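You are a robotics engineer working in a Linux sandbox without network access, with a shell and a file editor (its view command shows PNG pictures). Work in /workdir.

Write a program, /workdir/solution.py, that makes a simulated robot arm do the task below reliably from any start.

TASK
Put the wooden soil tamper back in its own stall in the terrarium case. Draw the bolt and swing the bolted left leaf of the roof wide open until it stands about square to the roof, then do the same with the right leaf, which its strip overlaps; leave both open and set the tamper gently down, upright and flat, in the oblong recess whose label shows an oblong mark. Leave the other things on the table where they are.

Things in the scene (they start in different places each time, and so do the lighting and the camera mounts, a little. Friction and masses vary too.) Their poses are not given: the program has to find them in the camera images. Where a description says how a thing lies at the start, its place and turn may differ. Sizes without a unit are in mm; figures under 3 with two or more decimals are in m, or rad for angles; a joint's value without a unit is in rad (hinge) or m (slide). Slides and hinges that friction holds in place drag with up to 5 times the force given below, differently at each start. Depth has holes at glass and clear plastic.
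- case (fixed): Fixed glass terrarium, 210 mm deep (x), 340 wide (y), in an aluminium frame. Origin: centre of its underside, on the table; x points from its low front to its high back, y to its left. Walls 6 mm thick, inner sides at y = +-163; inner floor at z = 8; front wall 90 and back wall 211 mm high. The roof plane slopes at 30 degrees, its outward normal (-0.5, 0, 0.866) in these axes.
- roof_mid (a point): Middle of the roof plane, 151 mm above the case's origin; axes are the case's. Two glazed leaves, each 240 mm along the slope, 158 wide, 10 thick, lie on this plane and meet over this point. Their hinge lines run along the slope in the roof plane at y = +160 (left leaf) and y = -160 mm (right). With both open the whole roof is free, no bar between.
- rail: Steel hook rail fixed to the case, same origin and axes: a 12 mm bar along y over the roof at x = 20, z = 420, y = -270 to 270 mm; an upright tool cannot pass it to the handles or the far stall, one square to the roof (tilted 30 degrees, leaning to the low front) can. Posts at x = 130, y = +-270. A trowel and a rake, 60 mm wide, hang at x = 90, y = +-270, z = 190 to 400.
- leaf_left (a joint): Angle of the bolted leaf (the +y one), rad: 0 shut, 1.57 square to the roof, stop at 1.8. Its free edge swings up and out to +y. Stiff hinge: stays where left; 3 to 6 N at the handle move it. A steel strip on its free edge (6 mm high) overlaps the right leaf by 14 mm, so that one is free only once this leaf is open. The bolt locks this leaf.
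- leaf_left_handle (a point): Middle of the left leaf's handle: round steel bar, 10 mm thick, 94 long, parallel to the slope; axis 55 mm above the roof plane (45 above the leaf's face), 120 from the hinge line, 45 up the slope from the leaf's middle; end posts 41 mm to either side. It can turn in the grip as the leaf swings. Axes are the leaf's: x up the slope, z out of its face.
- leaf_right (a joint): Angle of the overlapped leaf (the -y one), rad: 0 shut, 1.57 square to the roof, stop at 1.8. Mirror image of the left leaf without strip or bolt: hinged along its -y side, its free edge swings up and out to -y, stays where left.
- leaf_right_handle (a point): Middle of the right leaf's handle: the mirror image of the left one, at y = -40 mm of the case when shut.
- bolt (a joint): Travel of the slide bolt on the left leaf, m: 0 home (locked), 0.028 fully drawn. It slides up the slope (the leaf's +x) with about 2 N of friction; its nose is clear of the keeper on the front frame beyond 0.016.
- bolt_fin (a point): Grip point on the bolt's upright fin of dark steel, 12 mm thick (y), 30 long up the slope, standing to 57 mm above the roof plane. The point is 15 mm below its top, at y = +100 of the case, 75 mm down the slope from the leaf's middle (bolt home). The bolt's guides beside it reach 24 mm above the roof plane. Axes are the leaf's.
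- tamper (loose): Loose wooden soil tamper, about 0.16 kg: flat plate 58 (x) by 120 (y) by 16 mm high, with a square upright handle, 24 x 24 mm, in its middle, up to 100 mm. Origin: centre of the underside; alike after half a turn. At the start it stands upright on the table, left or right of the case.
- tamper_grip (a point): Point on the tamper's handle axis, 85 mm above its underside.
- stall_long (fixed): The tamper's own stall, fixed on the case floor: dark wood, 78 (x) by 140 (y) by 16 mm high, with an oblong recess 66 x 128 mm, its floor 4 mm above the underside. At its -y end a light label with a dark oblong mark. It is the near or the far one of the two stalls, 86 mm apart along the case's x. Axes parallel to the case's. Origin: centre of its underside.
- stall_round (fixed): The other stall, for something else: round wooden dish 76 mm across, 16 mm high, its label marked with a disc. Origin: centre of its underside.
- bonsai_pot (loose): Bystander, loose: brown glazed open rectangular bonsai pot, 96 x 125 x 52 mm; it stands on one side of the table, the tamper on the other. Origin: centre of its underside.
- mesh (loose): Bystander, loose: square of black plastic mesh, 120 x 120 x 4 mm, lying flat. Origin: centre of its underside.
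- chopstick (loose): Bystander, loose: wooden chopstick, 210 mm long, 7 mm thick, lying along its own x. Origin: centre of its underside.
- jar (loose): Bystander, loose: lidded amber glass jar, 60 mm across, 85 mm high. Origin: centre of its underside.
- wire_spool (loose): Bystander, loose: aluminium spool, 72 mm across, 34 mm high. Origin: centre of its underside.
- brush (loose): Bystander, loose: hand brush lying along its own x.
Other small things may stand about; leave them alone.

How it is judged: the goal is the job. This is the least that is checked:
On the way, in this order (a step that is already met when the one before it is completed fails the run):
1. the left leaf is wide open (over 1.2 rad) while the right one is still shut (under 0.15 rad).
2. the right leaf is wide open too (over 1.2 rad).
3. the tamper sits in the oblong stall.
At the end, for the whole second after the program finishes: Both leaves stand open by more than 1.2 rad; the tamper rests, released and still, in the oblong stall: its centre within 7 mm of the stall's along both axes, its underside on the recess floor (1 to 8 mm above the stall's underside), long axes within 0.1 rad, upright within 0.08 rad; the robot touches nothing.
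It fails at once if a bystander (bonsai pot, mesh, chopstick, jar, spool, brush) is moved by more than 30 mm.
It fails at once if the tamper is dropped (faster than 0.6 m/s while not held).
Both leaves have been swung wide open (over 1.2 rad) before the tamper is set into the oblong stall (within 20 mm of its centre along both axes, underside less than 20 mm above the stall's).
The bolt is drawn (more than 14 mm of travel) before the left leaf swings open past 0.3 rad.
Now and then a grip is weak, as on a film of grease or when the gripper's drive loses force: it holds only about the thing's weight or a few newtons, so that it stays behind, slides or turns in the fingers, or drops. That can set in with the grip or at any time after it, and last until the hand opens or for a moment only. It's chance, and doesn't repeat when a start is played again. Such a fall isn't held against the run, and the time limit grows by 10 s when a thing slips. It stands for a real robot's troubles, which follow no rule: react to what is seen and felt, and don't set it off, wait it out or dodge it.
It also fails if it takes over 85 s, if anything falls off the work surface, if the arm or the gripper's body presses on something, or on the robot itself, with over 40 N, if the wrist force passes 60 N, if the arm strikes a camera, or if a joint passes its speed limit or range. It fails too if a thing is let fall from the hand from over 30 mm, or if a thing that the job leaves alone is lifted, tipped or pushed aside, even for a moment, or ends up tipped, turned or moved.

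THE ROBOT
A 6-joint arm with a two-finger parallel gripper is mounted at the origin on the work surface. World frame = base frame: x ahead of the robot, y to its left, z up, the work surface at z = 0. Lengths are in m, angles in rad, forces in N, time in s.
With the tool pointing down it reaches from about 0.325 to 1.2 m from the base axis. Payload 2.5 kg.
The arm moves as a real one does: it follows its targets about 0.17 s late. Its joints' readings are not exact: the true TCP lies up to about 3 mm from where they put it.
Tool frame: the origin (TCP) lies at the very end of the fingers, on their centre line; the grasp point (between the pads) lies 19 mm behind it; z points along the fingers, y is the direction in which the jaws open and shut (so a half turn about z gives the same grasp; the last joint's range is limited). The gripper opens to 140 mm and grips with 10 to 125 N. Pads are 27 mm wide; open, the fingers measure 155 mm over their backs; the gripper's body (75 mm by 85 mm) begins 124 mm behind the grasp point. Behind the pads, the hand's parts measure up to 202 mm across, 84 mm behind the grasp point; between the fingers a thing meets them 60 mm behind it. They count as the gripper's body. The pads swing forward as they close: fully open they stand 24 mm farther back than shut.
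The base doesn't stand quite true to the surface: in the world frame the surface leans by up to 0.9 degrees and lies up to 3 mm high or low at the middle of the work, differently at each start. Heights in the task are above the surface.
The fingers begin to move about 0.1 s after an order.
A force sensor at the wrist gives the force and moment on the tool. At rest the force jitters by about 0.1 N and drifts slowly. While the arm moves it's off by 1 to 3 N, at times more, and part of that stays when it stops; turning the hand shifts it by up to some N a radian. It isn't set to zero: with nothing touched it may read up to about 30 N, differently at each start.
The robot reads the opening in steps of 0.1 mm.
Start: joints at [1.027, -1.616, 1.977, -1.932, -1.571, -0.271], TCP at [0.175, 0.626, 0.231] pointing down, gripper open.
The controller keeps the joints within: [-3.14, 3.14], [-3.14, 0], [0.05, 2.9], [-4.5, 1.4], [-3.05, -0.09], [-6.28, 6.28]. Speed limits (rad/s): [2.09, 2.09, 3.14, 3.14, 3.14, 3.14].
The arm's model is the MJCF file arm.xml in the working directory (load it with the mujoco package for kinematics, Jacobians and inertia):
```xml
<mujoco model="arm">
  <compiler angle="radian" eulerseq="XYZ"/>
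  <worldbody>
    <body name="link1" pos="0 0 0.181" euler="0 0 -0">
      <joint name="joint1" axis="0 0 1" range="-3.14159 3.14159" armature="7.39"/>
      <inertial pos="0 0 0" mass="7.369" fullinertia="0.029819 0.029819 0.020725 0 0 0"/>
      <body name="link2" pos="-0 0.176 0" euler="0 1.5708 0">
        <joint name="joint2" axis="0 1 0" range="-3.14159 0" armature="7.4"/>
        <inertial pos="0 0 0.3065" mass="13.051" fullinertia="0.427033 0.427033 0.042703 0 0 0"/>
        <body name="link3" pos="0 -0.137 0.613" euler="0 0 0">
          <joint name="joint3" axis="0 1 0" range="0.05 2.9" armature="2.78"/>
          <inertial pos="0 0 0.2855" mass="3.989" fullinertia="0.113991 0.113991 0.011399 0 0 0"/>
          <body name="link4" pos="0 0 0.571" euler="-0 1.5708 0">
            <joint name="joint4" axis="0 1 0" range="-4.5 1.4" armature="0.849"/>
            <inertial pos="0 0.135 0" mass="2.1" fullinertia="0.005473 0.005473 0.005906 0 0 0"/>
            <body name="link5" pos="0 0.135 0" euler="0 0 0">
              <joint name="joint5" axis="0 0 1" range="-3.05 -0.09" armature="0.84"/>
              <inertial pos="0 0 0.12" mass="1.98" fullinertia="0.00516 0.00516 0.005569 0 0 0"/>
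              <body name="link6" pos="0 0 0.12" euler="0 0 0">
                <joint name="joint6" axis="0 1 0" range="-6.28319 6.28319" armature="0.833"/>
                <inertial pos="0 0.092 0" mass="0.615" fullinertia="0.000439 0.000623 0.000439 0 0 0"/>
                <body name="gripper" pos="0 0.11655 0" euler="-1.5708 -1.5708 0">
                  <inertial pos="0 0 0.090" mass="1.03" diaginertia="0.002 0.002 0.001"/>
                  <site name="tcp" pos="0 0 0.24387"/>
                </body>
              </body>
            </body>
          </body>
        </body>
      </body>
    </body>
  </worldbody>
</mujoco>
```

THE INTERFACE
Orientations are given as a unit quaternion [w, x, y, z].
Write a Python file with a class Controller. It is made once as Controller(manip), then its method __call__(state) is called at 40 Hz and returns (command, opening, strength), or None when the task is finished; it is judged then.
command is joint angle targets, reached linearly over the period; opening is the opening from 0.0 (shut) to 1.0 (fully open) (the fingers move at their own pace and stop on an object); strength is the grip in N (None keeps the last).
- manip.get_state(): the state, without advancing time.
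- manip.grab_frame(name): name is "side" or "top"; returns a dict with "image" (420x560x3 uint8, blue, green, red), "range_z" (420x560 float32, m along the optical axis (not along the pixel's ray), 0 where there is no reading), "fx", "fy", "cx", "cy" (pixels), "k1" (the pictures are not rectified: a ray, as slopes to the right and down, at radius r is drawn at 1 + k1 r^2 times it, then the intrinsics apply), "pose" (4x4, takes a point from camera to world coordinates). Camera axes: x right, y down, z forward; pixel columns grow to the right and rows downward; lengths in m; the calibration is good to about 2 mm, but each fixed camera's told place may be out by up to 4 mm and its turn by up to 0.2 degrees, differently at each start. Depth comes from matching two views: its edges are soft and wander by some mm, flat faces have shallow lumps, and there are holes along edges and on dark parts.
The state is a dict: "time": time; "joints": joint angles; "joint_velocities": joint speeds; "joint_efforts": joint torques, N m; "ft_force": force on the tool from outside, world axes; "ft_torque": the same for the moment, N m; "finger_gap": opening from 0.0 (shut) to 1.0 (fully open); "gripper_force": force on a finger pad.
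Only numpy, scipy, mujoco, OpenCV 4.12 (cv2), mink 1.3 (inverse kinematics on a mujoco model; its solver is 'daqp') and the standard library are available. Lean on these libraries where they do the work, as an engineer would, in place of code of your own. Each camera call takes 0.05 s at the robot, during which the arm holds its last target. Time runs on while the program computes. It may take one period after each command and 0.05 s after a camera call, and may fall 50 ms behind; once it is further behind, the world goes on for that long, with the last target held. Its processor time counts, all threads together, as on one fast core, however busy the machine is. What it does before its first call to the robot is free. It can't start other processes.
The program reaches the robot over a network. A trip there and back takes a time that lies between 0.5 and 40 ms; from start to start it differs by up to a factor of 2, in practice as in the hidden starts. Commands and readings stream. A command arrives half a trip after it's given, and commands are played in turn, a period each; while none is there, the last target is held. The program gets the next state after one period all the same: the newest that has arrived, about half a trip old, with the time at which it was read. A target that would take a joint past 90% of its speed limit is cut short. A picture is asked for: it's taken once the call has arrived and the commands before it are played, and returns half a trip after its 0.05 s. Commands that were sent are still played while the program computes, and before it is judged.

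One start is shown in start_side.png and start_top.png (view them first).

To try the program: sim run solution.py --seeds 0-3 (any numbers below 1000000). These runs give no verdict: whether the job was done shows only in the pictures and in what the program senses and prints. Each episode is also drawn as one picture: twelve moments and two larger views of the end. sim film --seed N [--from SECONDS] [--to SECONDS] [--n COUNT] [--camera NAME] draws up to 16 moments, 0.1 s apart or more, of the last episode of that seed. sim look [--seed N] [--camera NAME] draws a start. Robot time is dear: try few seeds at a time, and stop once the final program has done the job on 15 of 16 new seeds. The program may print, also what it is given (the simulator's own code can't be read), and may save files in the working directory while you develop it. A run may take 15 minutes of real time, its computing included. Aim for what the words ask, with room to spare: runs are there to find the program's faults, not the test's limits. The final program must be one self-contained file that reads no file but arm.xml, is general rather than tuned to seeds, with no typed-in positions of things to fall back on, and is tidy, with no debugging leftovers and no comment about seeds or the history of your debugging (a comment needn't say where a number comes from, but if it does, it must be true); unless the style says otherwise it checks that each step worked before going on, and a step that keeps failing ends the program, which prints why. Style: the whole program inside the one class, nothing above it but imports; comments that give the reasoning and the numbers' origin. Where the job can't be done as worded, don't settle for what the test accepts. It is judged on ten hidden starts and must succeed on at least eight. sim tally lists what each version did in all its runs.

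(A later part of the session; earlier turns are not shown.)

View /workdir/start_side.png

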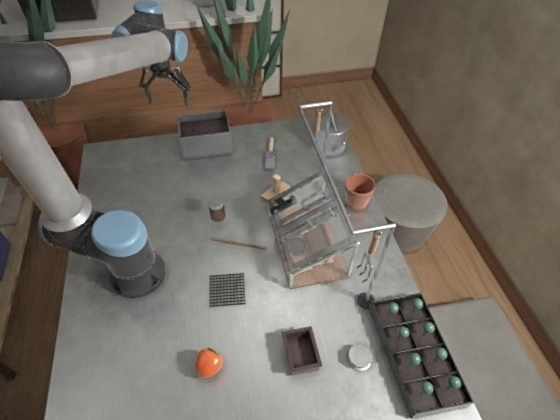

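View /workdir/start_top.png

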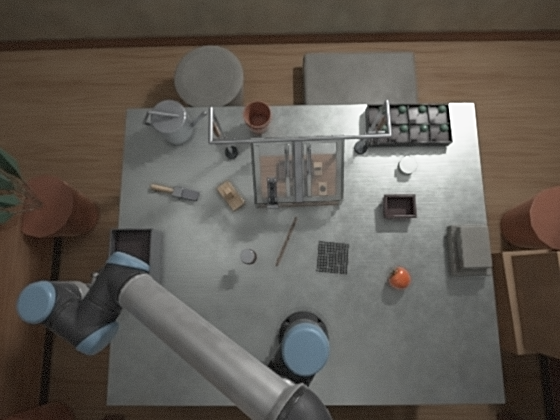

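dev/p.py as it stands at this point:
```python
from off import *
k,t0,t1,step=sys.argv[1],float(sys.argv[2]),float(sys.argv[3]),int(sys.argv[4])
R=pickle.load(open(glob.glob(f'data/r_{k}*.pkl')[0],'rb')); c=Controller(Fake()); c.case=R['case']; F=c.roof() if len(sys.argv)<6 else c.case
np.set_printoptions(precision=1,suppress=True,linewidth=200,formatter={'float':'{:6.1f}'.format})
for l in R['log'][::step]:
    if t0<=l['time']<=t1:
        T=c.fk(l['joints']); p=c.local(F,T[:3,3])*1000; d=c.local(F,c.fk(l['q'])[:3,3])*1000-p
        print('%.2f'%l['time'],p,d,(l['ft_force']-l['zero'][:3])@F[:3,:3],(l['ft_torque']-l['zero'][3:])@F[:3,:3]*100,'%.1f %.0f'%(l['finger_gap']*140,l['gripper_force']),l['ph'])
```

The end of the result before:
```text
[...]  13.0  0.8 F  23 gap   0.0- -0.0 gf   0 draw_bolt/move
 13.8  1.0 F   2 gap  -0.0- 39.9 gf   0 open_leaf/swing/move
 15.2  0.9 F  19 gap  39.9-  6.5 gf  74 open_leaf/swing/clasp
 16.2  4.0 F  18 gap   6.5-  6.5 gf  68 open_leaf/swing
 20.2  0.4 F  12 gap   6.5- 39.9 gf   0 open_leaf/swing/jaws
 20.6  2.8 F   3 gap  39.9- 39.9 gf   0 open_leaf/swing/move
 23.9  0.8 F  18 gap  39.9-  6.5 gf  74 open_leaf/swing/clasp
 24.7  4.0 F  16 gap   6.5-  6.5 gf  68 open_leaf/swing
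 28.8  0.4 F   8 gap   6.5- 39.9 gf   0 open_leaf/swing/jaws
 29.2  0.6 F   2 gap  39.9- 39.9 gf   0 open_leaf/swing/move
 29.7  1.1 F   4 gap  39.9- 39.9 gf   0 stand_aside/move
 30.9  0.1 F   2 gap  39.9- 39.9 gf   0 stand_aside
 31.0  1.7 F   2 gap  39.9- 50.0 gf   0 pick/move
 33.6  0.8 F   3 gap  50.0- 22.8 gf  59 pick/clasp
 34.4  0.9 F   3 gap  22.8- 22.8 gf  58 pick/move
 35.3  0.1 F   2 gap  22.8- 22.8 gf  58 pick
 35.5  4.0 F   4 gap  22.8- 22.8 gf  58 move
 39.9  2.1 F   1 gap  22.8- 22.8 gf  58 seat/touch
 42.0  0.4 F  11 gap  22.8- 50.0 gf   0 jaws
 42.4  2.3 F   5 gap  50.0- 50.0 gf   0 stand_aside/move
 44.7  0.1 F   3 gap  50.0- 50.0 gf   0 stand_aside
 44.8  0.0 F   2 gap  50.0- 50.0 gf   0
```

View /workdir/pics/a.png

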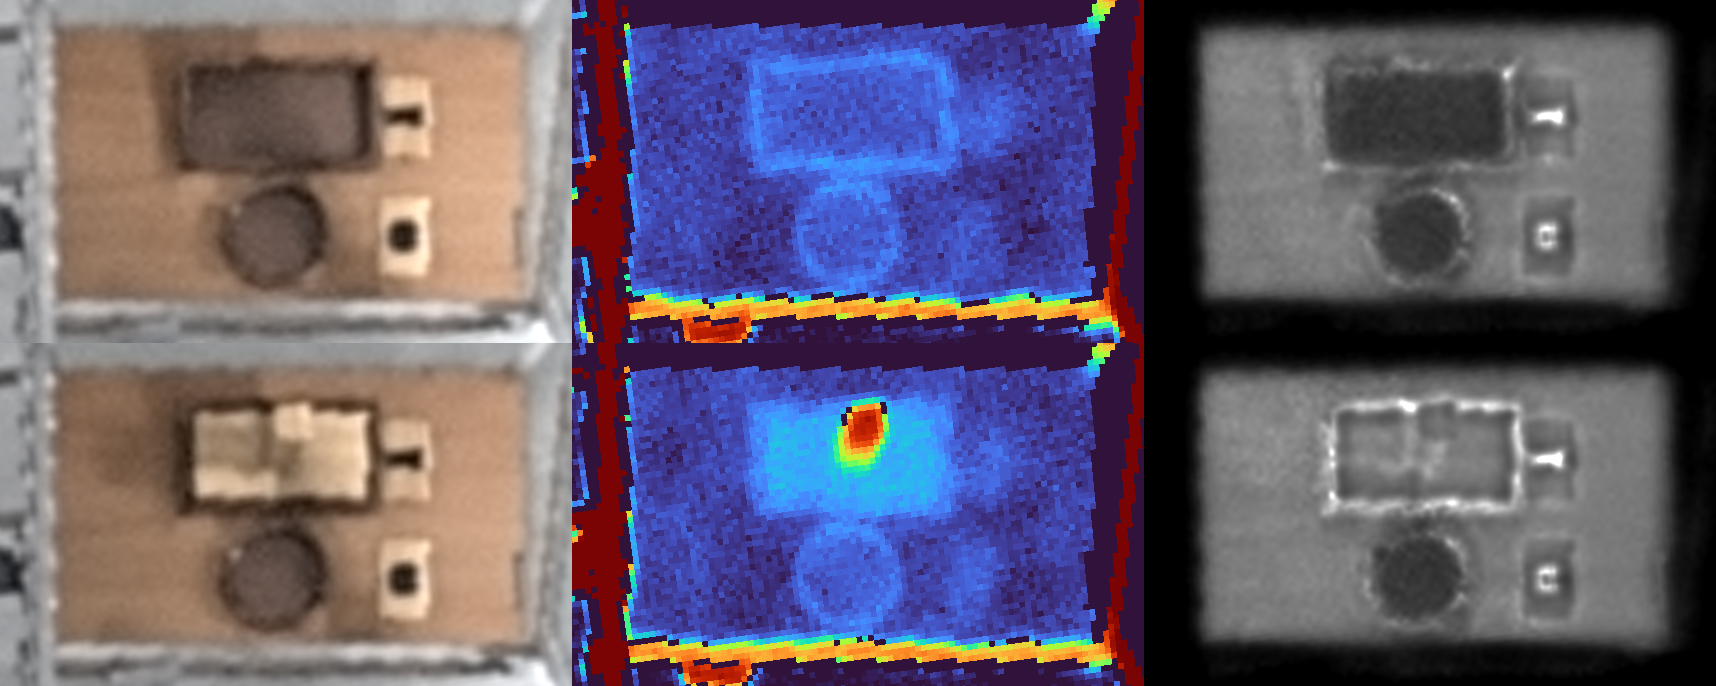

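```bash
cd /workdir; python dev/p.py 0.2561 6.5 15 3 | cut -c1-150; python dev/p.py 0.2438 8 13.2 4 | cut -c1-150
```

```text
6.53 [ -78.7  106.6   32.1] [   0.0   -0.0   -0.1] [   0.1   -0.3   -0.4] [  -0.1    0.7   -0.2] 39.9 0 draw_bolt/clasp/settle
6.60 [ -78.7  106.6   32.0] [   0.0   -0.0   -0.0] [   0.1    0.2   -0.2] [   0.6    0.7    0.2] 39.9 0 draw_bolt/clasp
6.67 [ -78.7  106.6   32.0] [   0.0    0.0   -0.0] [   0.0   -0.1   -0.2] [   0.8   -0.7    0.2] 39.9 0 draw_bolt/clasp
6.75 [ -78.7  106.6   32.0] [   0.0    0.0   -0.0] [   0.1    0.2   -0.1] [   0.8   -0.6    0.6] 36.4 0 draw_bolt/clasp
6.83 [ -78.7  106.6   32.0] [   0.0    0.0   -0.0] [   0.2    0.0    0.3] [  -0.2   -0.9    0.7] 30.5 0 draw_bolt/clasp
6.90 [ -78.7  106.5   32.0] [   0.0   -0.0   -0.0] [  -1.2   -6.6    0.9] [-232.9   35.2   -2.2] 24.6 3 draw_bolt/clasp
6.97 [ -78.7  105.5   32.3] [  -0.0    0.1   -0.3] [  -0.4  -19.7   -5.9] [-679.8   18.4   -9.7] 21.0 10 draw_bolt/clasp
7.05 [ -78.7  105.2   32.3] [  -0.0   -0.4   -0.3] [  -0.2  -19.8   -6.0] [-674.7   22.5   -9.6] 20.5 10 draw_bolt/clasp
7.12 [ -78.7  104.7   32.4] [  -0.0   -0.8   -0.4] [  -0.7  -19.4   -4.6] [-674.0   36.9   -9.6] 19.3 10 draw_bolt/clasp
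7.20 [ -78.7  103.9   32.4] [  -0.0   -0.9   -0.4] [  -1.7  -19.6   -4.1] [-672.8   55.3   -9.2] 17.9 10 draw_bolt/clasp
7.28 [ -78.7  103.1   32.4] [  -0.0   -1.0   -0.4] [  -2.2  -19.8   -3.6] [-672.1   78.3  -10.0] 16.3 10 draw_bolt/clasp
7.35 [ -78.7  102.2   32.4] [  -0.0   -1.0   -0.4] [  -2.8  -19.7   -2.6] [-671.0   90.6  -10.9] 14.5 10 draw_bolt/clasp
7.42 [ -78.7  101.4   32.4] [  -0.0   -1.0   -0.4] [  -3.1  -19.5   -2.4] [-669.5   98.4  -11.3] 12.7 10 draw_bolt/clasp
7.50 [ -78.7  100.5   32.4] [   0.0   -1.0   -0.4] [  -3.2  -14.1   -0.6] [-495.6  111.6   -6.2] 11.5 10 draw_bolt/clasp
7.58 [ -78.7  100.1   32.2] [   0.0   -0.9   -0.2] [  -4.5   -4.9    5.3] [-175.0  147.3    3.9] 11.5 11 draw_bolt/clasp
7.65 [ -78.6   99.8   32.2] [  -0.1   -0.5   -0.2] [  -4.4    2.2    8.6] [  72.2  143.5    9.0] 11.5 12 draw_bolt/clasp
7.72 [ -78.6   99.6   32.1] [  -0.1   -0.1   -0.1] [  -4.2    5.9   10.4] [ 199.8  142.0   12.7] 11.5 12 draw_bolt/clasp
7.80 [ -78.6   99.5   32.1] [  -0.1    0.2   -0.1] [  -4.2    7.0   11.5] [ 233.3  141.6   12.0] 11.5 12 draw_bolt/clasp
7.88 [ -78.6   99.6   32.1] [  -0.1    0.4   -0.1] [  -4.0    6.0   10.5] [ 199.8  136.4   11.4] 11.5 12 draw_bolt/clasp
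7.95 [ -78.6   99.7   32.1] [  -0.1    0.5   -0.1] [  -3.7    3.8    9.3] [ 125.8  128.0    9.6] 11.5 12 draw_bolt/clasp
8.03 [ -78.6   99.8   32.2] [  -0.1    0.5   -0.2] [  -3.6    1.3    7.9] [  31.7  121.6    7.6] 11.5 11 draw_bolt/clasp
8.10 [ -78.6   99.9   32.2] [  -0.1    0.4   -0.2] [  -3.1   -1.0    6.8] [ -40.8  111.5    5.0] 11.5 11 draw_bolt/clasp/wait
8.18 [ -78.4  100.0   32.3] [  -0.3    0.4   -0.3] [  -3.6   -0.7    9.9] [ -26.1  129.1    5.1] 9.6 57 draw_bolt/clasp/wait
8.25 [ -78.4  100.0   32.3] [  -0.3    0.3   -0.3] [  -3.3   -1.2    9.1] [ -31.4  112.7    5.3] 9.6 57 draw_bolt/clasp/wait
8.32 [ -78.4  100.0   32.3] [  -0.3    0.3   -0.3] [  -3.0   -1.1    9.0] [ -35.6  108.6    5.4] 9.6 57 draw_bolt/clasp/wait
8.40 [ -78.4  100.0   32.3] [  -0.2    0.3   -0.3] [  -2.9   -1.2    8.9] [ -37.8  107.9    5.4] 9.6 57 draw_bolt/move
8.47 [ -78.4  100.0   32.3] [   0.2    0.3   -0.3] [  -3.1   -1.3    8.9] [ -38.3  112.5    4.6] 9.6 57 draw_bolt/move
8.55 [ -78.4  100.0   32.3] [   1.1    0.3   -0.3] [  -4.1   -0.9   10.1] [ -33.1  146.5    7.4] 9.6 57 draw_bolt/move
8.62 [ -78.0  100.0   32.3] [   2.4    0.3   -0.2] [  -4.1   -1.5    9.6] [ -43.7  146.8    6.0] 9.6 57 draw_bolt/move
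8.70 [ -77.2  100.0   32.4] [   3.7    0.3   -0.2] [  -4.7   -1.4    9.0] [ -43.6  148.8    7.0] 9.6 57 draw_bolt/move
8.78 [ -75.9  100.0   32.4] [   4.7    0.3   -0.2] [  -4.7   -1.3    8.1] [ -43.4  148.7    7.4] 9.6 57 draw_bolt/move
8.85 [ -74.2  100.0   32.4] [   5.2    0.3   -0.3] [  -4.5   -1.5    7.9] [ -44.2  148.7    7.9] 9.6 57 draw_bolt/move
8.93 [ -72.2  100.0   32.4] [   5.4    0.3   -0.3] [  -5.1   -1.3    7.7] [ -46.9  147.8    7.3] 9.6 57 draw_bolt/move
9.00 [ -70.0  100.0   32.4] [   5.5    0.3   -0.2] [  -4.7   -1.6    7.6] [ -46.9  147.3    6.9] 9.6 57 draw_bolt/move
9.07 [ -67.8  100.0   32.3] [   5.5    0.3   -0.2] [  -4.7   -1.7    7.7] [ -47.2  147.3    5.9] 9.6 57 draw_bolt/move
9.15 [ -65.5  100.0   32.3] [   5.5    0.3   -0.2] [  -4.2   -1.5    7.9] [ -47.0  146.5    5.5] 9.6 57 draw_bolt/move
9.22 [ -63.3  100.0   32.3] [   5.5    0.3   -0.2] [  -4.0   -1.3    7.3] [ -46.9  146.3    7.0] 9.6 57 draw_bolt/move
9.30 [ -61.1  100.0   32.3] [   5.2    0.3   -0.2] [  -4.3   -0.9    7.3] [ -44.8  147.4    7.4] 9.6 57 draw_bolt/move
9.38 [ -58.9  100.0   32.3] [   4.3    0.3   -0.3] [  -4.8   -1.9    7.7] [ -44.0  146.2    6.3] 9.6 57 draw_bolt/move
9.45 [ -57.0  100.0   32.3] [   3.1    0.3   -0.3] [  -4.5   -1.2    7.9] [ -43.2  143.8    6.3] 9.6 57 draw_bolt/move
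9.53 [ -55.4  100.1   32.3] [   1.7    0.3   -0.3] [  -4.5   -1.3    8.2] [ -42.8  143.1    6.0] 9.6 57 draw_bolt/move
9.60 [ -54.9  100.0   32.1] [   1.2    0.3   -0.1] [ -18.3    0.1   22.9] [   2.7  615.6   11.9] 9.6 58 draw_bolt/wait
9.68 [ -54.8  100.0   32.0] [   1.1    0.3    0.0] [ -24.9    1.1   30.8] [  39.0  836.2   14.0] 9.6 59 draw_bolt/wait
9.75 [ -54.8  100.0   31.9] [   1.1    0.3    0.1] [ -27.6    1.3   34.4] [  53.5  927.3   14.5] 9.6 60 draw_bolt/wait
9.82 [ -54.8  100.0   31.9] [   1.1    0.3    0.1] [ -28.9    1.7   35.6] [  61.6  958.7   14.5] 9.6 60 draw_bolt/jaws/wait
9.90 [ -54.6  100.1   31.9] [   0.9    0.3    0.1] [   1.1    2.3   -0.8] [  40.4  -21.4    0.8] 13.7 0 draw_bolt/jaws/wait
9.97 [ -53.7  100.3   32.0] [   0.0    0.0   -0.0] [  -0.0    0.0   -0.1] [  -0.3   -1.8    0.5] 29.3 0 draw_bolt/jaws
10.05 [ -53.7  100.3   32.0] [  -0.0    0.0   -0.0] [  -0.1    0.1    0.1] [   0.8   -0.9   -0.6] 30.0 0 draw_bolt/jaws
10.12 [ -53.7  100.3   32.0] [   0.0   -0.0   -0.0] [  -0.0    0.0    0.1] [  -0.4   -0.4    0.3] 30.0 0 draw_bolt/move
10.20 [ -53.7  100.3   32.0] [  -0.5   -0.0    0.1] [   0.0   -0.3   -0.1] [   0.2   -1.0   -0.5] 30.0 0 draw_bolt/move
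10.28 [ -53.8  100.3   32.0] [  -2.5   -0.0    0.4] [  -0.1   -0.2   -0.3] [   1.1   -2.2    0.8] 30.0 0 draw_bolt/move
10.35 [ -54.3  100.3   32.1] [  -6.1   -0.2    0.9] [   0.3   -0.3    0.1] [   1.3   -5.7   -0.7] 30.0 0 draw_bolt/move
10.43 [ -56.0  100.2   32.4] [ -10.5   -0.2    1.4] [   0.8    0.0    0.0] [   0.9   -7.8    0.5] 30.0 0 draw_bolt/move
10.50 [ -59.4  100.2   33.0] [ -14.5   -0.3    1.7] [   1.0    0.0   -0.4] [   2.0   -7.8    0.8] 30.0 0 draw_bolt/move
10.57 [ -64.6  100.0   33.7] [ -16.3   -0.2    1.7] [   0.3   -0.0   -0.5] [   0.7   -5.7   -0.5] 30.0 0 draw_bolt/move
10.65 [ -71.0   99.9   34.5] [ -15.5   -0.0    1.3] [   0.3   -0.1   -0.3] [   1.1   -1.2    1.1] 30.0 0 draw_bolt/move
10.72 [ -77.5   99.9   35.2] [ -12.4    0.1    0.8] [  -0.3   -0.3   -0.3] [  -0.9    2.8    0.8] 30.0 0 draw_bolt/move
10.80 [ -83.2   99.9   35.7] [  -8.3    0.2    0.3] [  -0.6    0.4   -0.0] [  -0.1    6.8    0.8] 30.0 0 draw_bolt/move
10.88 [ -87.3   99.9   35.9] [  -4.4    0.1    0.1] [  -0.3    0.1   -0.0] [  -0.6    6.9    1.3] 30.0 0 draw_bolt/move
10.95 [ -89.7   99.9   36.0] [  -2.0    0.1    0.0] [   0.0    0.2   -0.0] [   0.8    6.0    0.6] 30.0 0 draw_bolt/jaws/wait
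11.03 [ -90.9   99.9   36.0] [  -0.8    0.1    0.0] [   0.1    0.1   -0.2] [   1.0    3.0    0.1] 26.0 0 draw_bolt/jaws/wait
11.10 [ -91.4  100.0   36.0] [  -0.3    0.1   -0.0] [   0.2    0.0   -0.1] [   1.7    1.9    0.5] 7.7 0 draw_bolt/jaws
11.18 [ -91.6  100.0   36.0] [  -0.2    0.0   -0.0] [   0.2   -0.1   -0.3] [   1.4    1.1    0.3] 0.0 0 draw_bolt/jaws
11.25 [ -91.6  100.0   36.0] [  -0.1    0.0   -0.0] [   0.2   -0.0   -0.2] [   0.4    0.4    0.1] 0.0 0 draw_bolt/jaws
11.32 [ -91.7  100.0   36.0] [  -0.0    0.0   -0.0] [   0.3   -0.2   -0.4] [   0.2   -0.0    0.2] 0.0 0 draw_bolt/touch/settle/wait
11.40 [ -91.7  100.0   36.0] [  -0.0    0.0   -0.0] [   0.3   -0.1   -0.2] [   0.2   -0.6   -0.3] 0.0 0 draw_bolt/touch/settle/wait
11.47 [ -91.7  100.0   36.0] [  -0.0    0.0   -0.0] [   0.1   -0.2   -0.2] [   1.5   -0.0    1.5] 0.0 0 draw_bolt/touch/settle/wait
11.55 [ -91.7  100.0   36.0] [  -0.0   -0.0   -0.0] [   0.4   -0.0   -0.3] [   1.5    0.2   -0.2] 0.0 0 draw_bolt/touch/settle
11.62 [ -91.7  100.0   36.0] [   0.2   -0.0    0.0] [  -0.1   -0.1   -0.1] [  -0.4   -0.0    0.6] 0.0 0 draw_bolt/touch
11.70 [ -91.7  100.0   36.0] [   0.6   -0.0    0.0] [  -0.1   -0.2    0.1] [   0.0    0.3    0.1] 0.0 0 draw_bolt/touch
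11.78 [ -91.5  100.0   36.0] [   0.9   -0.0    0.0] [  -0.0    0.1   -0.1] [  -0.7    1.2    0.4] 0.0 0 draw_bolt/touch
11.85 [ -91.2  100.0   36.0] [   1.0    0.0    0.0] [  -0.1   -0.2    0.4] [  -0.6    0.2   -0.2] 0.0 0 draw_bolt/touch
11.93 [ -90.8  100.0   36.0] [   1.1   -0.0   -0.0] [   0.0   -0.2    0.2] [  -0.3    0.1   -0.0] 0.0 0 draw_bolt/touch
12.00 [ -90.4  100.0   36.0] [   1.1    0.0   -0.0] [  -0.0   -0.6   -0.2] [  -0.9    0.5    0.4] 0.0 0 draw_bolt/touch
12.07 [ -90.0  100.0   36.0] [   1.1    0.0   -0.0] [  -0.2   -0.1   -0.1] [   0.2   -0.5   -0.7] 0.0 0 draw_bolt/touch
12.15 [ -89.5  100.0   36.0] [   1.1    0.0   -0.0] [  -0.2   -0.1    0.0] [  -0.2   -1.4   -0.7] 0.0 0 draw_bolt/touch
12.22 [ -89.1  100.0   36.0] [   1.1    0.0   -0.0] [  -0.0   -0.1    0.5] [   0.2   -0.3   -0.5] 0.0 0 draw_bolt/touch
12.30 [ -88.6  100.0   36.0] [   1.1    0.0   -0.0] [   0.0    0.2    0.4] [  -0.6   -0.7    0.2] 0.0 0 draw_bolt/touch
12.38 [ -88.2  100.0   36.0] [   1.1   -0.0    0.0] [  -0.3   -0.3    0.2] [  -0.3   -0.2    0.5] 0.0 0 draw_bolt/touch
12.45 [ -87.7  100.0   36.0] [   1.1   -0.0   -0.0] [  -0.0   -0.2    0.5] [   0.0   -0.2   -0.1] 0.0 0 draw_bolt/touch
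12.53 [ -87.3  100.0   36.0] [   1.1    0.0   -0.0] [  -0.1   -0.1    0.6] [  -0.2   -0.6    0.6] 0.0 0 draw_bolt/touch
12.60 [ -86.8  100.0   36.0] [   1.1   -0.0    0.0] [  -0.1    0.1    0.6] [  -0.6   -0.8    0.5] 0.0 0 draw_bolt/touch
12.68 [ -86.4  100.0   36.0] [   1.1   -0.0   -0.0] [   0.2    0.3    0.7] [  -0.5   -0.1    0.4] 0.0 0 draw_bolt/touch
12.75 [ -85.9  100.0   36.0] [   1.1    0.0   -0.0] [  -0.4    0.0    0.7] [   0.1   -0.7    0.3] 0.0 0 draw_bolt/touch
12.82 [ -85.5  100.0   36.0] [   1.1   -0.0   -0.0] [  -0.3    0.4    0.5] [  -0.1   -0.1    0.4] 0.0 0 draw_bolt/touch
12.90 [ -85.0  100.0   36.0] [   1.1   -0.0   -0.0] [   0.1    0.3    0.2] [   0.2   -0.3    0.6] 0.0 0 draw_bolt/touch
12.97 [ -84.6  100.0   36.0] [   1.1    0.0   -0.0] [  -0.0   -0.1    0.2] [  -0.5   -1.2    0.3] 0.0 0 draw_bolt/touch
13.05 [ -84.1  100.0   36.0] [   1.1    0.0   -0.0] [  -0.3    0.0    0.6] [  -0.4   -0.2   -0.3] 0.0 0 draw_bolt/touch
13.12 [ -83.7  100.0   36.0] [   1.1    0.0   -0.0] [   0.1    0.2    0.4] [  -0.3   -0.4    0.0] 0.0 0 draw_bolt/touch
13.20 [ -83.2  100.0   36.0] [   1.1    0.0   -0.0] [  -0.3   -0.2    0.6] [  -1.3   -0.7   -0.0] 0.0 0 draw_bolt/touch
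13.28 [ -82.8  100.0   36.0] [   1.1    0.0   -0.0] [  -0.3    0.1    0.3] [   0.4   -1.1    0.3] 0.0 0 draw_bolt/touch
13.35 [ -82.3  100.0   36.0] [   1.1   -0.0   -0.0] [   0.1    0.1    0.2] [  -1.3   -1.1    0.4] 0.0 0 draw_bolt/touch
13.43 [ -81.9  100.0   36.0] [   1.1   -0.0   -0.0] [  -0.1   -0.1   -0.0] [  -0.2   -0.3   -0.1] 0.0 0 draw_bolt/touch
13.50 [ -81.4  100.0   36.0] [   1.1    0.0   -0.0] [  -0.2    0.1    0.5] [  -0.8   -0.6    0.6] 0.0 0 draw_bolt/touch
13.57 [ -81.0  100.0   36.0] [   1.1   -0.0   -0.0] [  -0.2    0.1    0.4] [  -0.2    0.2    0.8] 0.0 0 draw_bolt/touch
13.65 [ -80.5  100.0   36.0] [   1.1    0.0   -0.0] [   0.0    0.1    0.0] [   0.6    0.1    0.3] 0.0 0 draw_bolt/touch
13.72 [ -80.1  100.0   36.0] [   1.1   -0.0    0.0] [  -0.3    0.2   -0.0] [  -0.4   -0.8    0.4] 0.0 0 draw_bolt/touch
13.80 [ -79.6  100.0   36.0] [   1.1    0.0   -0.0] [  -0.1    0.1   -0.0] [   0.5    0.8   -0.3] 0.0 0 draw_bolt/touch
13.88 [ -79.2  100.0   36.0] [   1.1   -0.0   -0.0] [  -0.0    0.0    0.1] [  -0.4    0.2    1.2] 0.0 0 draw_bolt/touch
13.95 [ -78.7  100.0   36.0] [   1.1   -0.0   -0.0] [  -0.4    0.2    0.1] [  -0.1    0.4    0.2] 0.0 0 draw_bolt/touch
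14.03 [ -78.3  100.0   36.0] [   1.1   -0.0    0.0] [  -0.2   -0.1   -0.1] [   0.2    0.7   -0.0] 0.0 0 draw_bolt/touch
14.10 [ -77.8  100.0   36.0] [   1.1   -0.0   -0.0] [  -0.4    0.4    0.4] [   0.4    0.4    0.8] 0.0 0 draw_bolt/touch
14.18 [ -77.4  100.0   36.0] [   1.1    0.0   -0.0] [  -0.0    0.2    0.3] [  -0.2    0.1    0.2] 0.0 0 draw_bolt/touch
14.25 [ -76.9  100.0   36.0] [   1.1    0.0   -0.0] [  -0.0    0.1    0.5] [  -0.6   -0.2   -1.0] 0.0 0 draw_bolt/touch
14.32 [ -76.5  100.0   36.0] [   1.1   -0.0    0.0] [  -0.3    0.3    0.4] [  -0.7   -0.5    0.4] 0.0 0 draw_bolt/touch
14.40 [ -76.0  100.0   36.0] [   1.1   -0.0   -0.0] [  -0.4    0.2    0.3] [  -0.5   -0.8   -0.1] 0.0 0 draw_bolt/touch
14.47 [ -75.6  100.0   36.0] [   1.2    0.0    0.0] [  -4.7    0.5    2.8] [   7.0  139.3    0.7] 0.0 2 draw_bolt/touch
14.55 [ -75.5  100.0   35.9] [   1.5    0.0    0.1] [ -11.2    1.1    9.8] [  33.0  354.7    2.8] 0.0 5 draw_bolt/touch
14.62 [ -75.4  100.0   35.8] [  -0.8    0.0    0.2] [ -17.3    1.9   15.8] [  59.1  564.4    4.6] 0.0 9 draw_bolt/move
14.70 [ -75.6  100.0   35.8] [  -1.9   -0.1    1.0] [  -6.5    0.7    6.2] [  19.0  216.9    1.5] 0.0 3 draw_bolt/move
14.78 [ -76.0  100.0   36.1] [  -2.9   -0.3    3.9] [   0.0    0.1   -0.3] [   0.8   -3.1    0.1] -0.0 0 draw_bolt/move
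14.85 [ -77.1  100.0   37.0] [  -2.7   -0.5    9.2] [  -0.0    0.3    0.0] [   0.9   -2.0    0.1] -0.0 0 draw_bolt/move
14.93 [ -78.4   99.9   39.5] [  -1.3   -0.5   15.7] [  -0.4   -0.1   -0.4] [  -0.6    0.9    0.3] -0.0 0 draw_bolt/move
15.00 [ -79.3   99.6   44.5] [   0.9   -0.3   21.6] [   0.1   -0.6   -0.5] [  -0.1    3.2   -0.4] -0.0 0 draw_bolt/move
8.06 [ -69.8  100.0   32.1] [  -0.2   -0.2   -0.1] [  -2.7    3.3    9.0] [ 129.9   80.8   12.3] 9.7 57 draw_bolt/clasp/wait
8.16 [ -69.8  100.0   32.1] [  -0.2   -0.2   -0.1] [  -2.6    3.7    8.8] [ 133.2   80.1   12.3] 9.7 57 draw_bolt/move
8.26 [ -69.8  100.0   32.1] [   0.3   -0.2   -0.1] [  -2.8    3.5    8.8] [ 133.8   82.1   12.4] 9.7 57 draw_bolt/move
8.36 [ -69.7  100.1   32.1] [   1.7   -0.3   -0.1] [  -3.5    3.8    9.8] [ 143.1   99.3   13.0] 9.7 57 draw_bolt/move
8.46 [ -69.0  100.0   32.1] [   3.5   -0.2   -0.1] [  -3.1    3.7    9.2] [ 137.7  100.7   12.5] 9.7 57 draw_bolt/move
8.56 [ -67.4  100.0   32.1] [   4.9   -0.2   -0.1] [  -3.5    3.7    8.7] [ 143.9  100.9   12.8] 9.7 57 draw_bolt/move
8.66 [ -65.0  100.0   32.1] [   5.5   -0.2   -0.1] [  -3.3    3.9    8.2] [ 147.0  100.3   13.2] 9.7 57 draw_bolt/move
8.76 [ -62.2  100.0   32.1] [   5.8   -0.3   -0.1] [  -3.4    4.0    7.7] [ 148.6   98.9   12.8] 9.7 57 draw_bolt/move
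8.86 [ -59.3  100.0   32.1] [   5.8   -0.3   -0.1] [  -3.3    3.9    8.1] [ 149.8   98.9   12.0] 9.7 57 draw_bolt/move
8.96 [ -56.3  100.0   32.1] [   5.9   -0.3   -0.0] [  -3.7    4.1    7.5] [ 151.9   98.8   11.6] 9.7 57 draw_bolt/move
9.06 [ -53.4  100.0   32.1] [   5.7   -0.3   -0.1] [  -3.2    4.0    7.5] [ 152.7   99.2   12.7] 9.7 57 draw_bolt/move
9.16 [ -50.4  100.1   32.1] [   4.6   -0.3   -0.1] [  -3.3    3.6    6.5] [ 155.1   98.1   12.4] 9.7 57 draw_bolt/move
9.26 [ -47.9  100.1   32.1] [   2.9   -0.3   -0.1] [  -3.2    4.4    6.4] [ 155.7   96.9   11.6] 9.7 57 draw_bolt/move
9.36 [ -46.2  100.1   32.0] [   1.2   -0.3   -0.0] [  -2.9    4.2    7.1] [ 154.3   95.5   12.1] 9.7 57 draw_bolt/wait
9.46 [ -45.6  100.1   32.0] [   0.6   -0.3    0.0] [  -8.4    4.1   14.2] [ 149.9  274.4   14.8] 9.7 57 draw_bolt/wait
9.56 [ -45.6  100.1   31.9] [   0.6   -0.3    0.1] [ -11.4    3.5   18.4] [ 144.5  366.6   14.8] 9.7 58 draw_bolt/jaws/wait
9.66 [ -45.6  100.1   31.9] [   0.6   -0.3    0.1] [ -11.9    3.6   19.4] [ 147.5  387.2   13.3] 9.7 58 draw_bolt/jaws/wait
9.76 [ -45.1   99.9   32.0] [   0.1   -0.1    0.0] [  -0.4   -0.4    0.2] [   0.4   -1.4   -0.2] 28.7 0 draw_bolt/jaws
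9.86 [ -45.0   99.8   32.0] [   0.0   -0.0   -0.0] [  -0.4   -0.1   -0.0] [   1.1    0.5   -0.4] 30.0 0 draw_bolt/jaws
9.96 [ -45.0   99.8   32.0] [  -0.2   -0.0    0.0] [  -0.5   -0.1   -0.1] [   0.7    0.1    0.4] 30.0 0 draw_bolt/move
10.06 [ -45.0   99.8   32.0] [  -2.5    0.0    0.3] [  -0.2   -0.2    0.1] [   0.3   -1.9   -0.5] 30.0 0 draw_bolt/move
10.16 [ -45.7   99.7   32.2] [  -7.6    0.0    0.9] [  -0.1   -0.0   -0.1] [  -0.3   -5.9    0.3] 30.0 0 draw_bolt/move
10.26 [ -48.8   99.7   32.6] [ -13.6    0.1    1.5] [   0.4   -0.6   -0.0] [   0.5   -7.5   -0.0] 30.0 0 draw_bolt/move
10.36 [ -54.9   99.7   33.3] [ -17.0    0.1    1.8] [   0.6   -0.6   -0.1] [   0.3   -5.6    0.6] 30.0 0 draw_bolt/move
10.46 [ -63.4   99.8   34.2] [ -15.6    0.2    1.5] [  -0.1   -0.2    0.2] [   0.7   -0.1    0.2] 30.0 0 draw_bolt/move
10.56 [ -71.8   99.8   35.1] [ -10.6    0.1    0.9] [  -0.4   -0.1   -0.2] [   0.8    5.8   -0.1] 30.0 0 draw_bolt/move
10.66 [ -78.1   99.9   35.6] [  -4.9    0.1    0.4] [  -0.4    0.4   -0.7] [   0.7    8.9    0.3] 30.0 0 draw_bolt/move
10.76 [ -81.3  100.0   35.9] [  -1.6    0.0    0.1] [  -0.6    0.2   -0.3] [   1.3    5.9    0.9] 30.0 0 draw_bolt/jaws/wait
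10.86 [ -82.5  100.0   35.9] [  -0.5    0.0    0.1] [  -0.3   -0.2    0.2] [   0.2    1.7    0.3] 16.0 0 draw_bolt/jaws/wait
10.96 [ -82.8  100.0   36.0] [  -0.1    0.0    0.0] [  -0.1   -0.5   -0.3] [   1.7    0.5    0.3] 0.1 0 draw_bolt/jaws
11.06 [ -82.9  100.0   36.0] [  -0.0    0.0   -0.0] [  -0.1   -0.4   -0.2] [   1.1   -0.5    0.6] 0.0 0 draw_bolt/jaws
11.16 [ -83.0  100.0   36.0] [  -0.0    0.0   -0.0] [  -0.1   -0.3   -0.1] [   1.0    0.5    0.3] 0.0 0 draw_bolt/touch/settle/wait
11.26 [ -83.0  100.0   36.0] [  -0.0   -0.0   -0.0] [  -0.0   -0.4   -0.1] [   0.2   -0.1    0.4] 0.0 0 draw_bolt/touch/settle/wait
11.36 [ -83.0  100.0   36.0] [  -0.0    0.0   -0.0] [  -0.2   -0.6   -0.1] [   1.3   -0.2    0.5] 0.0 0 draw_bolt/touch/settle
11.46 [ -83.0  100.0   36.0] [   0.5   -0.0   -0.0] [  -0.1    0.0   -0.1] [  -0.1    1.0   -0.9] 0.0 0 draw_bolt/touch
11.56 [ -82.9  100.0   36.0] [   0.9   -0.0    0.0] [  -0.1    0.1   -0.1] [  -0.2    0.5   -0.5] 0.0 0 draw_bolt/touch
11.66 [ -82.4  100.0   36.0] [   1.1    0.0    0.0] [  -0.1    0.1    0.1] [  -0.7    0.5   -0.1] 0.0 0 draw_bolt/touch
11.76 [ -81.9  100.0   36.0] [   1.1   -0.0   -0.0] [   0.1    0.3   -0.0] [  -1.7    0.2    0.2] 0.0 0 draw_bolt/touch
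11.86 [ -81.3  100.0   36.0] [   1.2    0.0   -0.0] [   0.1    0.0   -0.0] [  -1.4    0.7   -0.2] 0.0 0 draw_bolt/touch
11.96 [ -80.7  100.0   36.0] [   1.2    0.0    0.0] [   0.1    0.2    0.2] [  -0.5   -0.3    0.2] 0.0 0 draw_bolt/touch
12.06 [ -80.1  100.0   36.0] [   1.2   -0.0    0.0] [  -0.1   -0.0   -0.2] [  -0.1    0.2    1.0] 0.0 0 draw_bolt/touch
12.16 [ -79.5  100.0   36.0] [   1.2    0.0   -0.0] [  -0.2    0.3   -0.2] [  -0.2    0.6    0.2] 0.0 0 draw_bolt/touch
12.26 [ -78.9  100.0   36.0] [   1.2    0.0    0.0] [  -0.0   -0.1   -0.0] [  -0.5    0.6   -0.7] 0.0 0 draw_bolt/touch
12.36 [ -78.3  100.0   36.0] [   1.2   -0.0   -0.0] [  -0.2    0.4   -0.0] [  -0.7   -0.0    0.1] 0.0 0 draw_bolt/touch
12.46 [ -77.7  100.0   36.0] [   1.2    0.0   -0.0] [   0.2    0.0   -0.2] [  -0.6   -0.1   -0.7] 0.0 0 draw_bolt/touch
12.56 [ -77.1  100.0   36.0] [   1.2   -0.0   -0.0] [  -0.2    0.1    0.0] [  -0.2    1.0   -0.8] 0.0 0 draw_bolt/touch
12.66 [ -76.5  100.0   36.0] [   1.2    0.0    0.0] [  -0.2   -0.0    0.1] [  -2.0   -0.2   -0.5] 0.0 0 draw_bolt/touch
12.76 [ -75.9  100.0   36.0] [   1.2   -0.0   -0.0] [  -0.2   -0.1    0.2] [  -1.4    0.3   -0.6] 0.0 0 draw_bolt/touch
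12.86 [ -75.7  100.0   35.9] [   1.5   -0.0    0.1] [  -7.1   -0.1    7.1] [  -7.6  227.0    0.3] 0.0 3 draw_bolt/touch
12.96 [ -75.5  100.0   35.7] [   2.0   -0.0    0.3] [ -12.0   -0.4   11.7] [ -17.6  400.4    0.5] 0.0 6 draw_bolt/touch
13.06 [ -75.5  100.1   35.5] [  -1.1   -0.1    0.6] [ -15.3   -0.5   15.1] [ -20.7  510.9    0.9] 0.0 8 draw_bolt/move
13.16 [ -75.8  100.0   35.8] [  -2.7   -0.1    2.7] [  -0.5    0.2   -0.1] [  -0.2    2.8   -0.2] -0.0 0 draw_bolt/move
```

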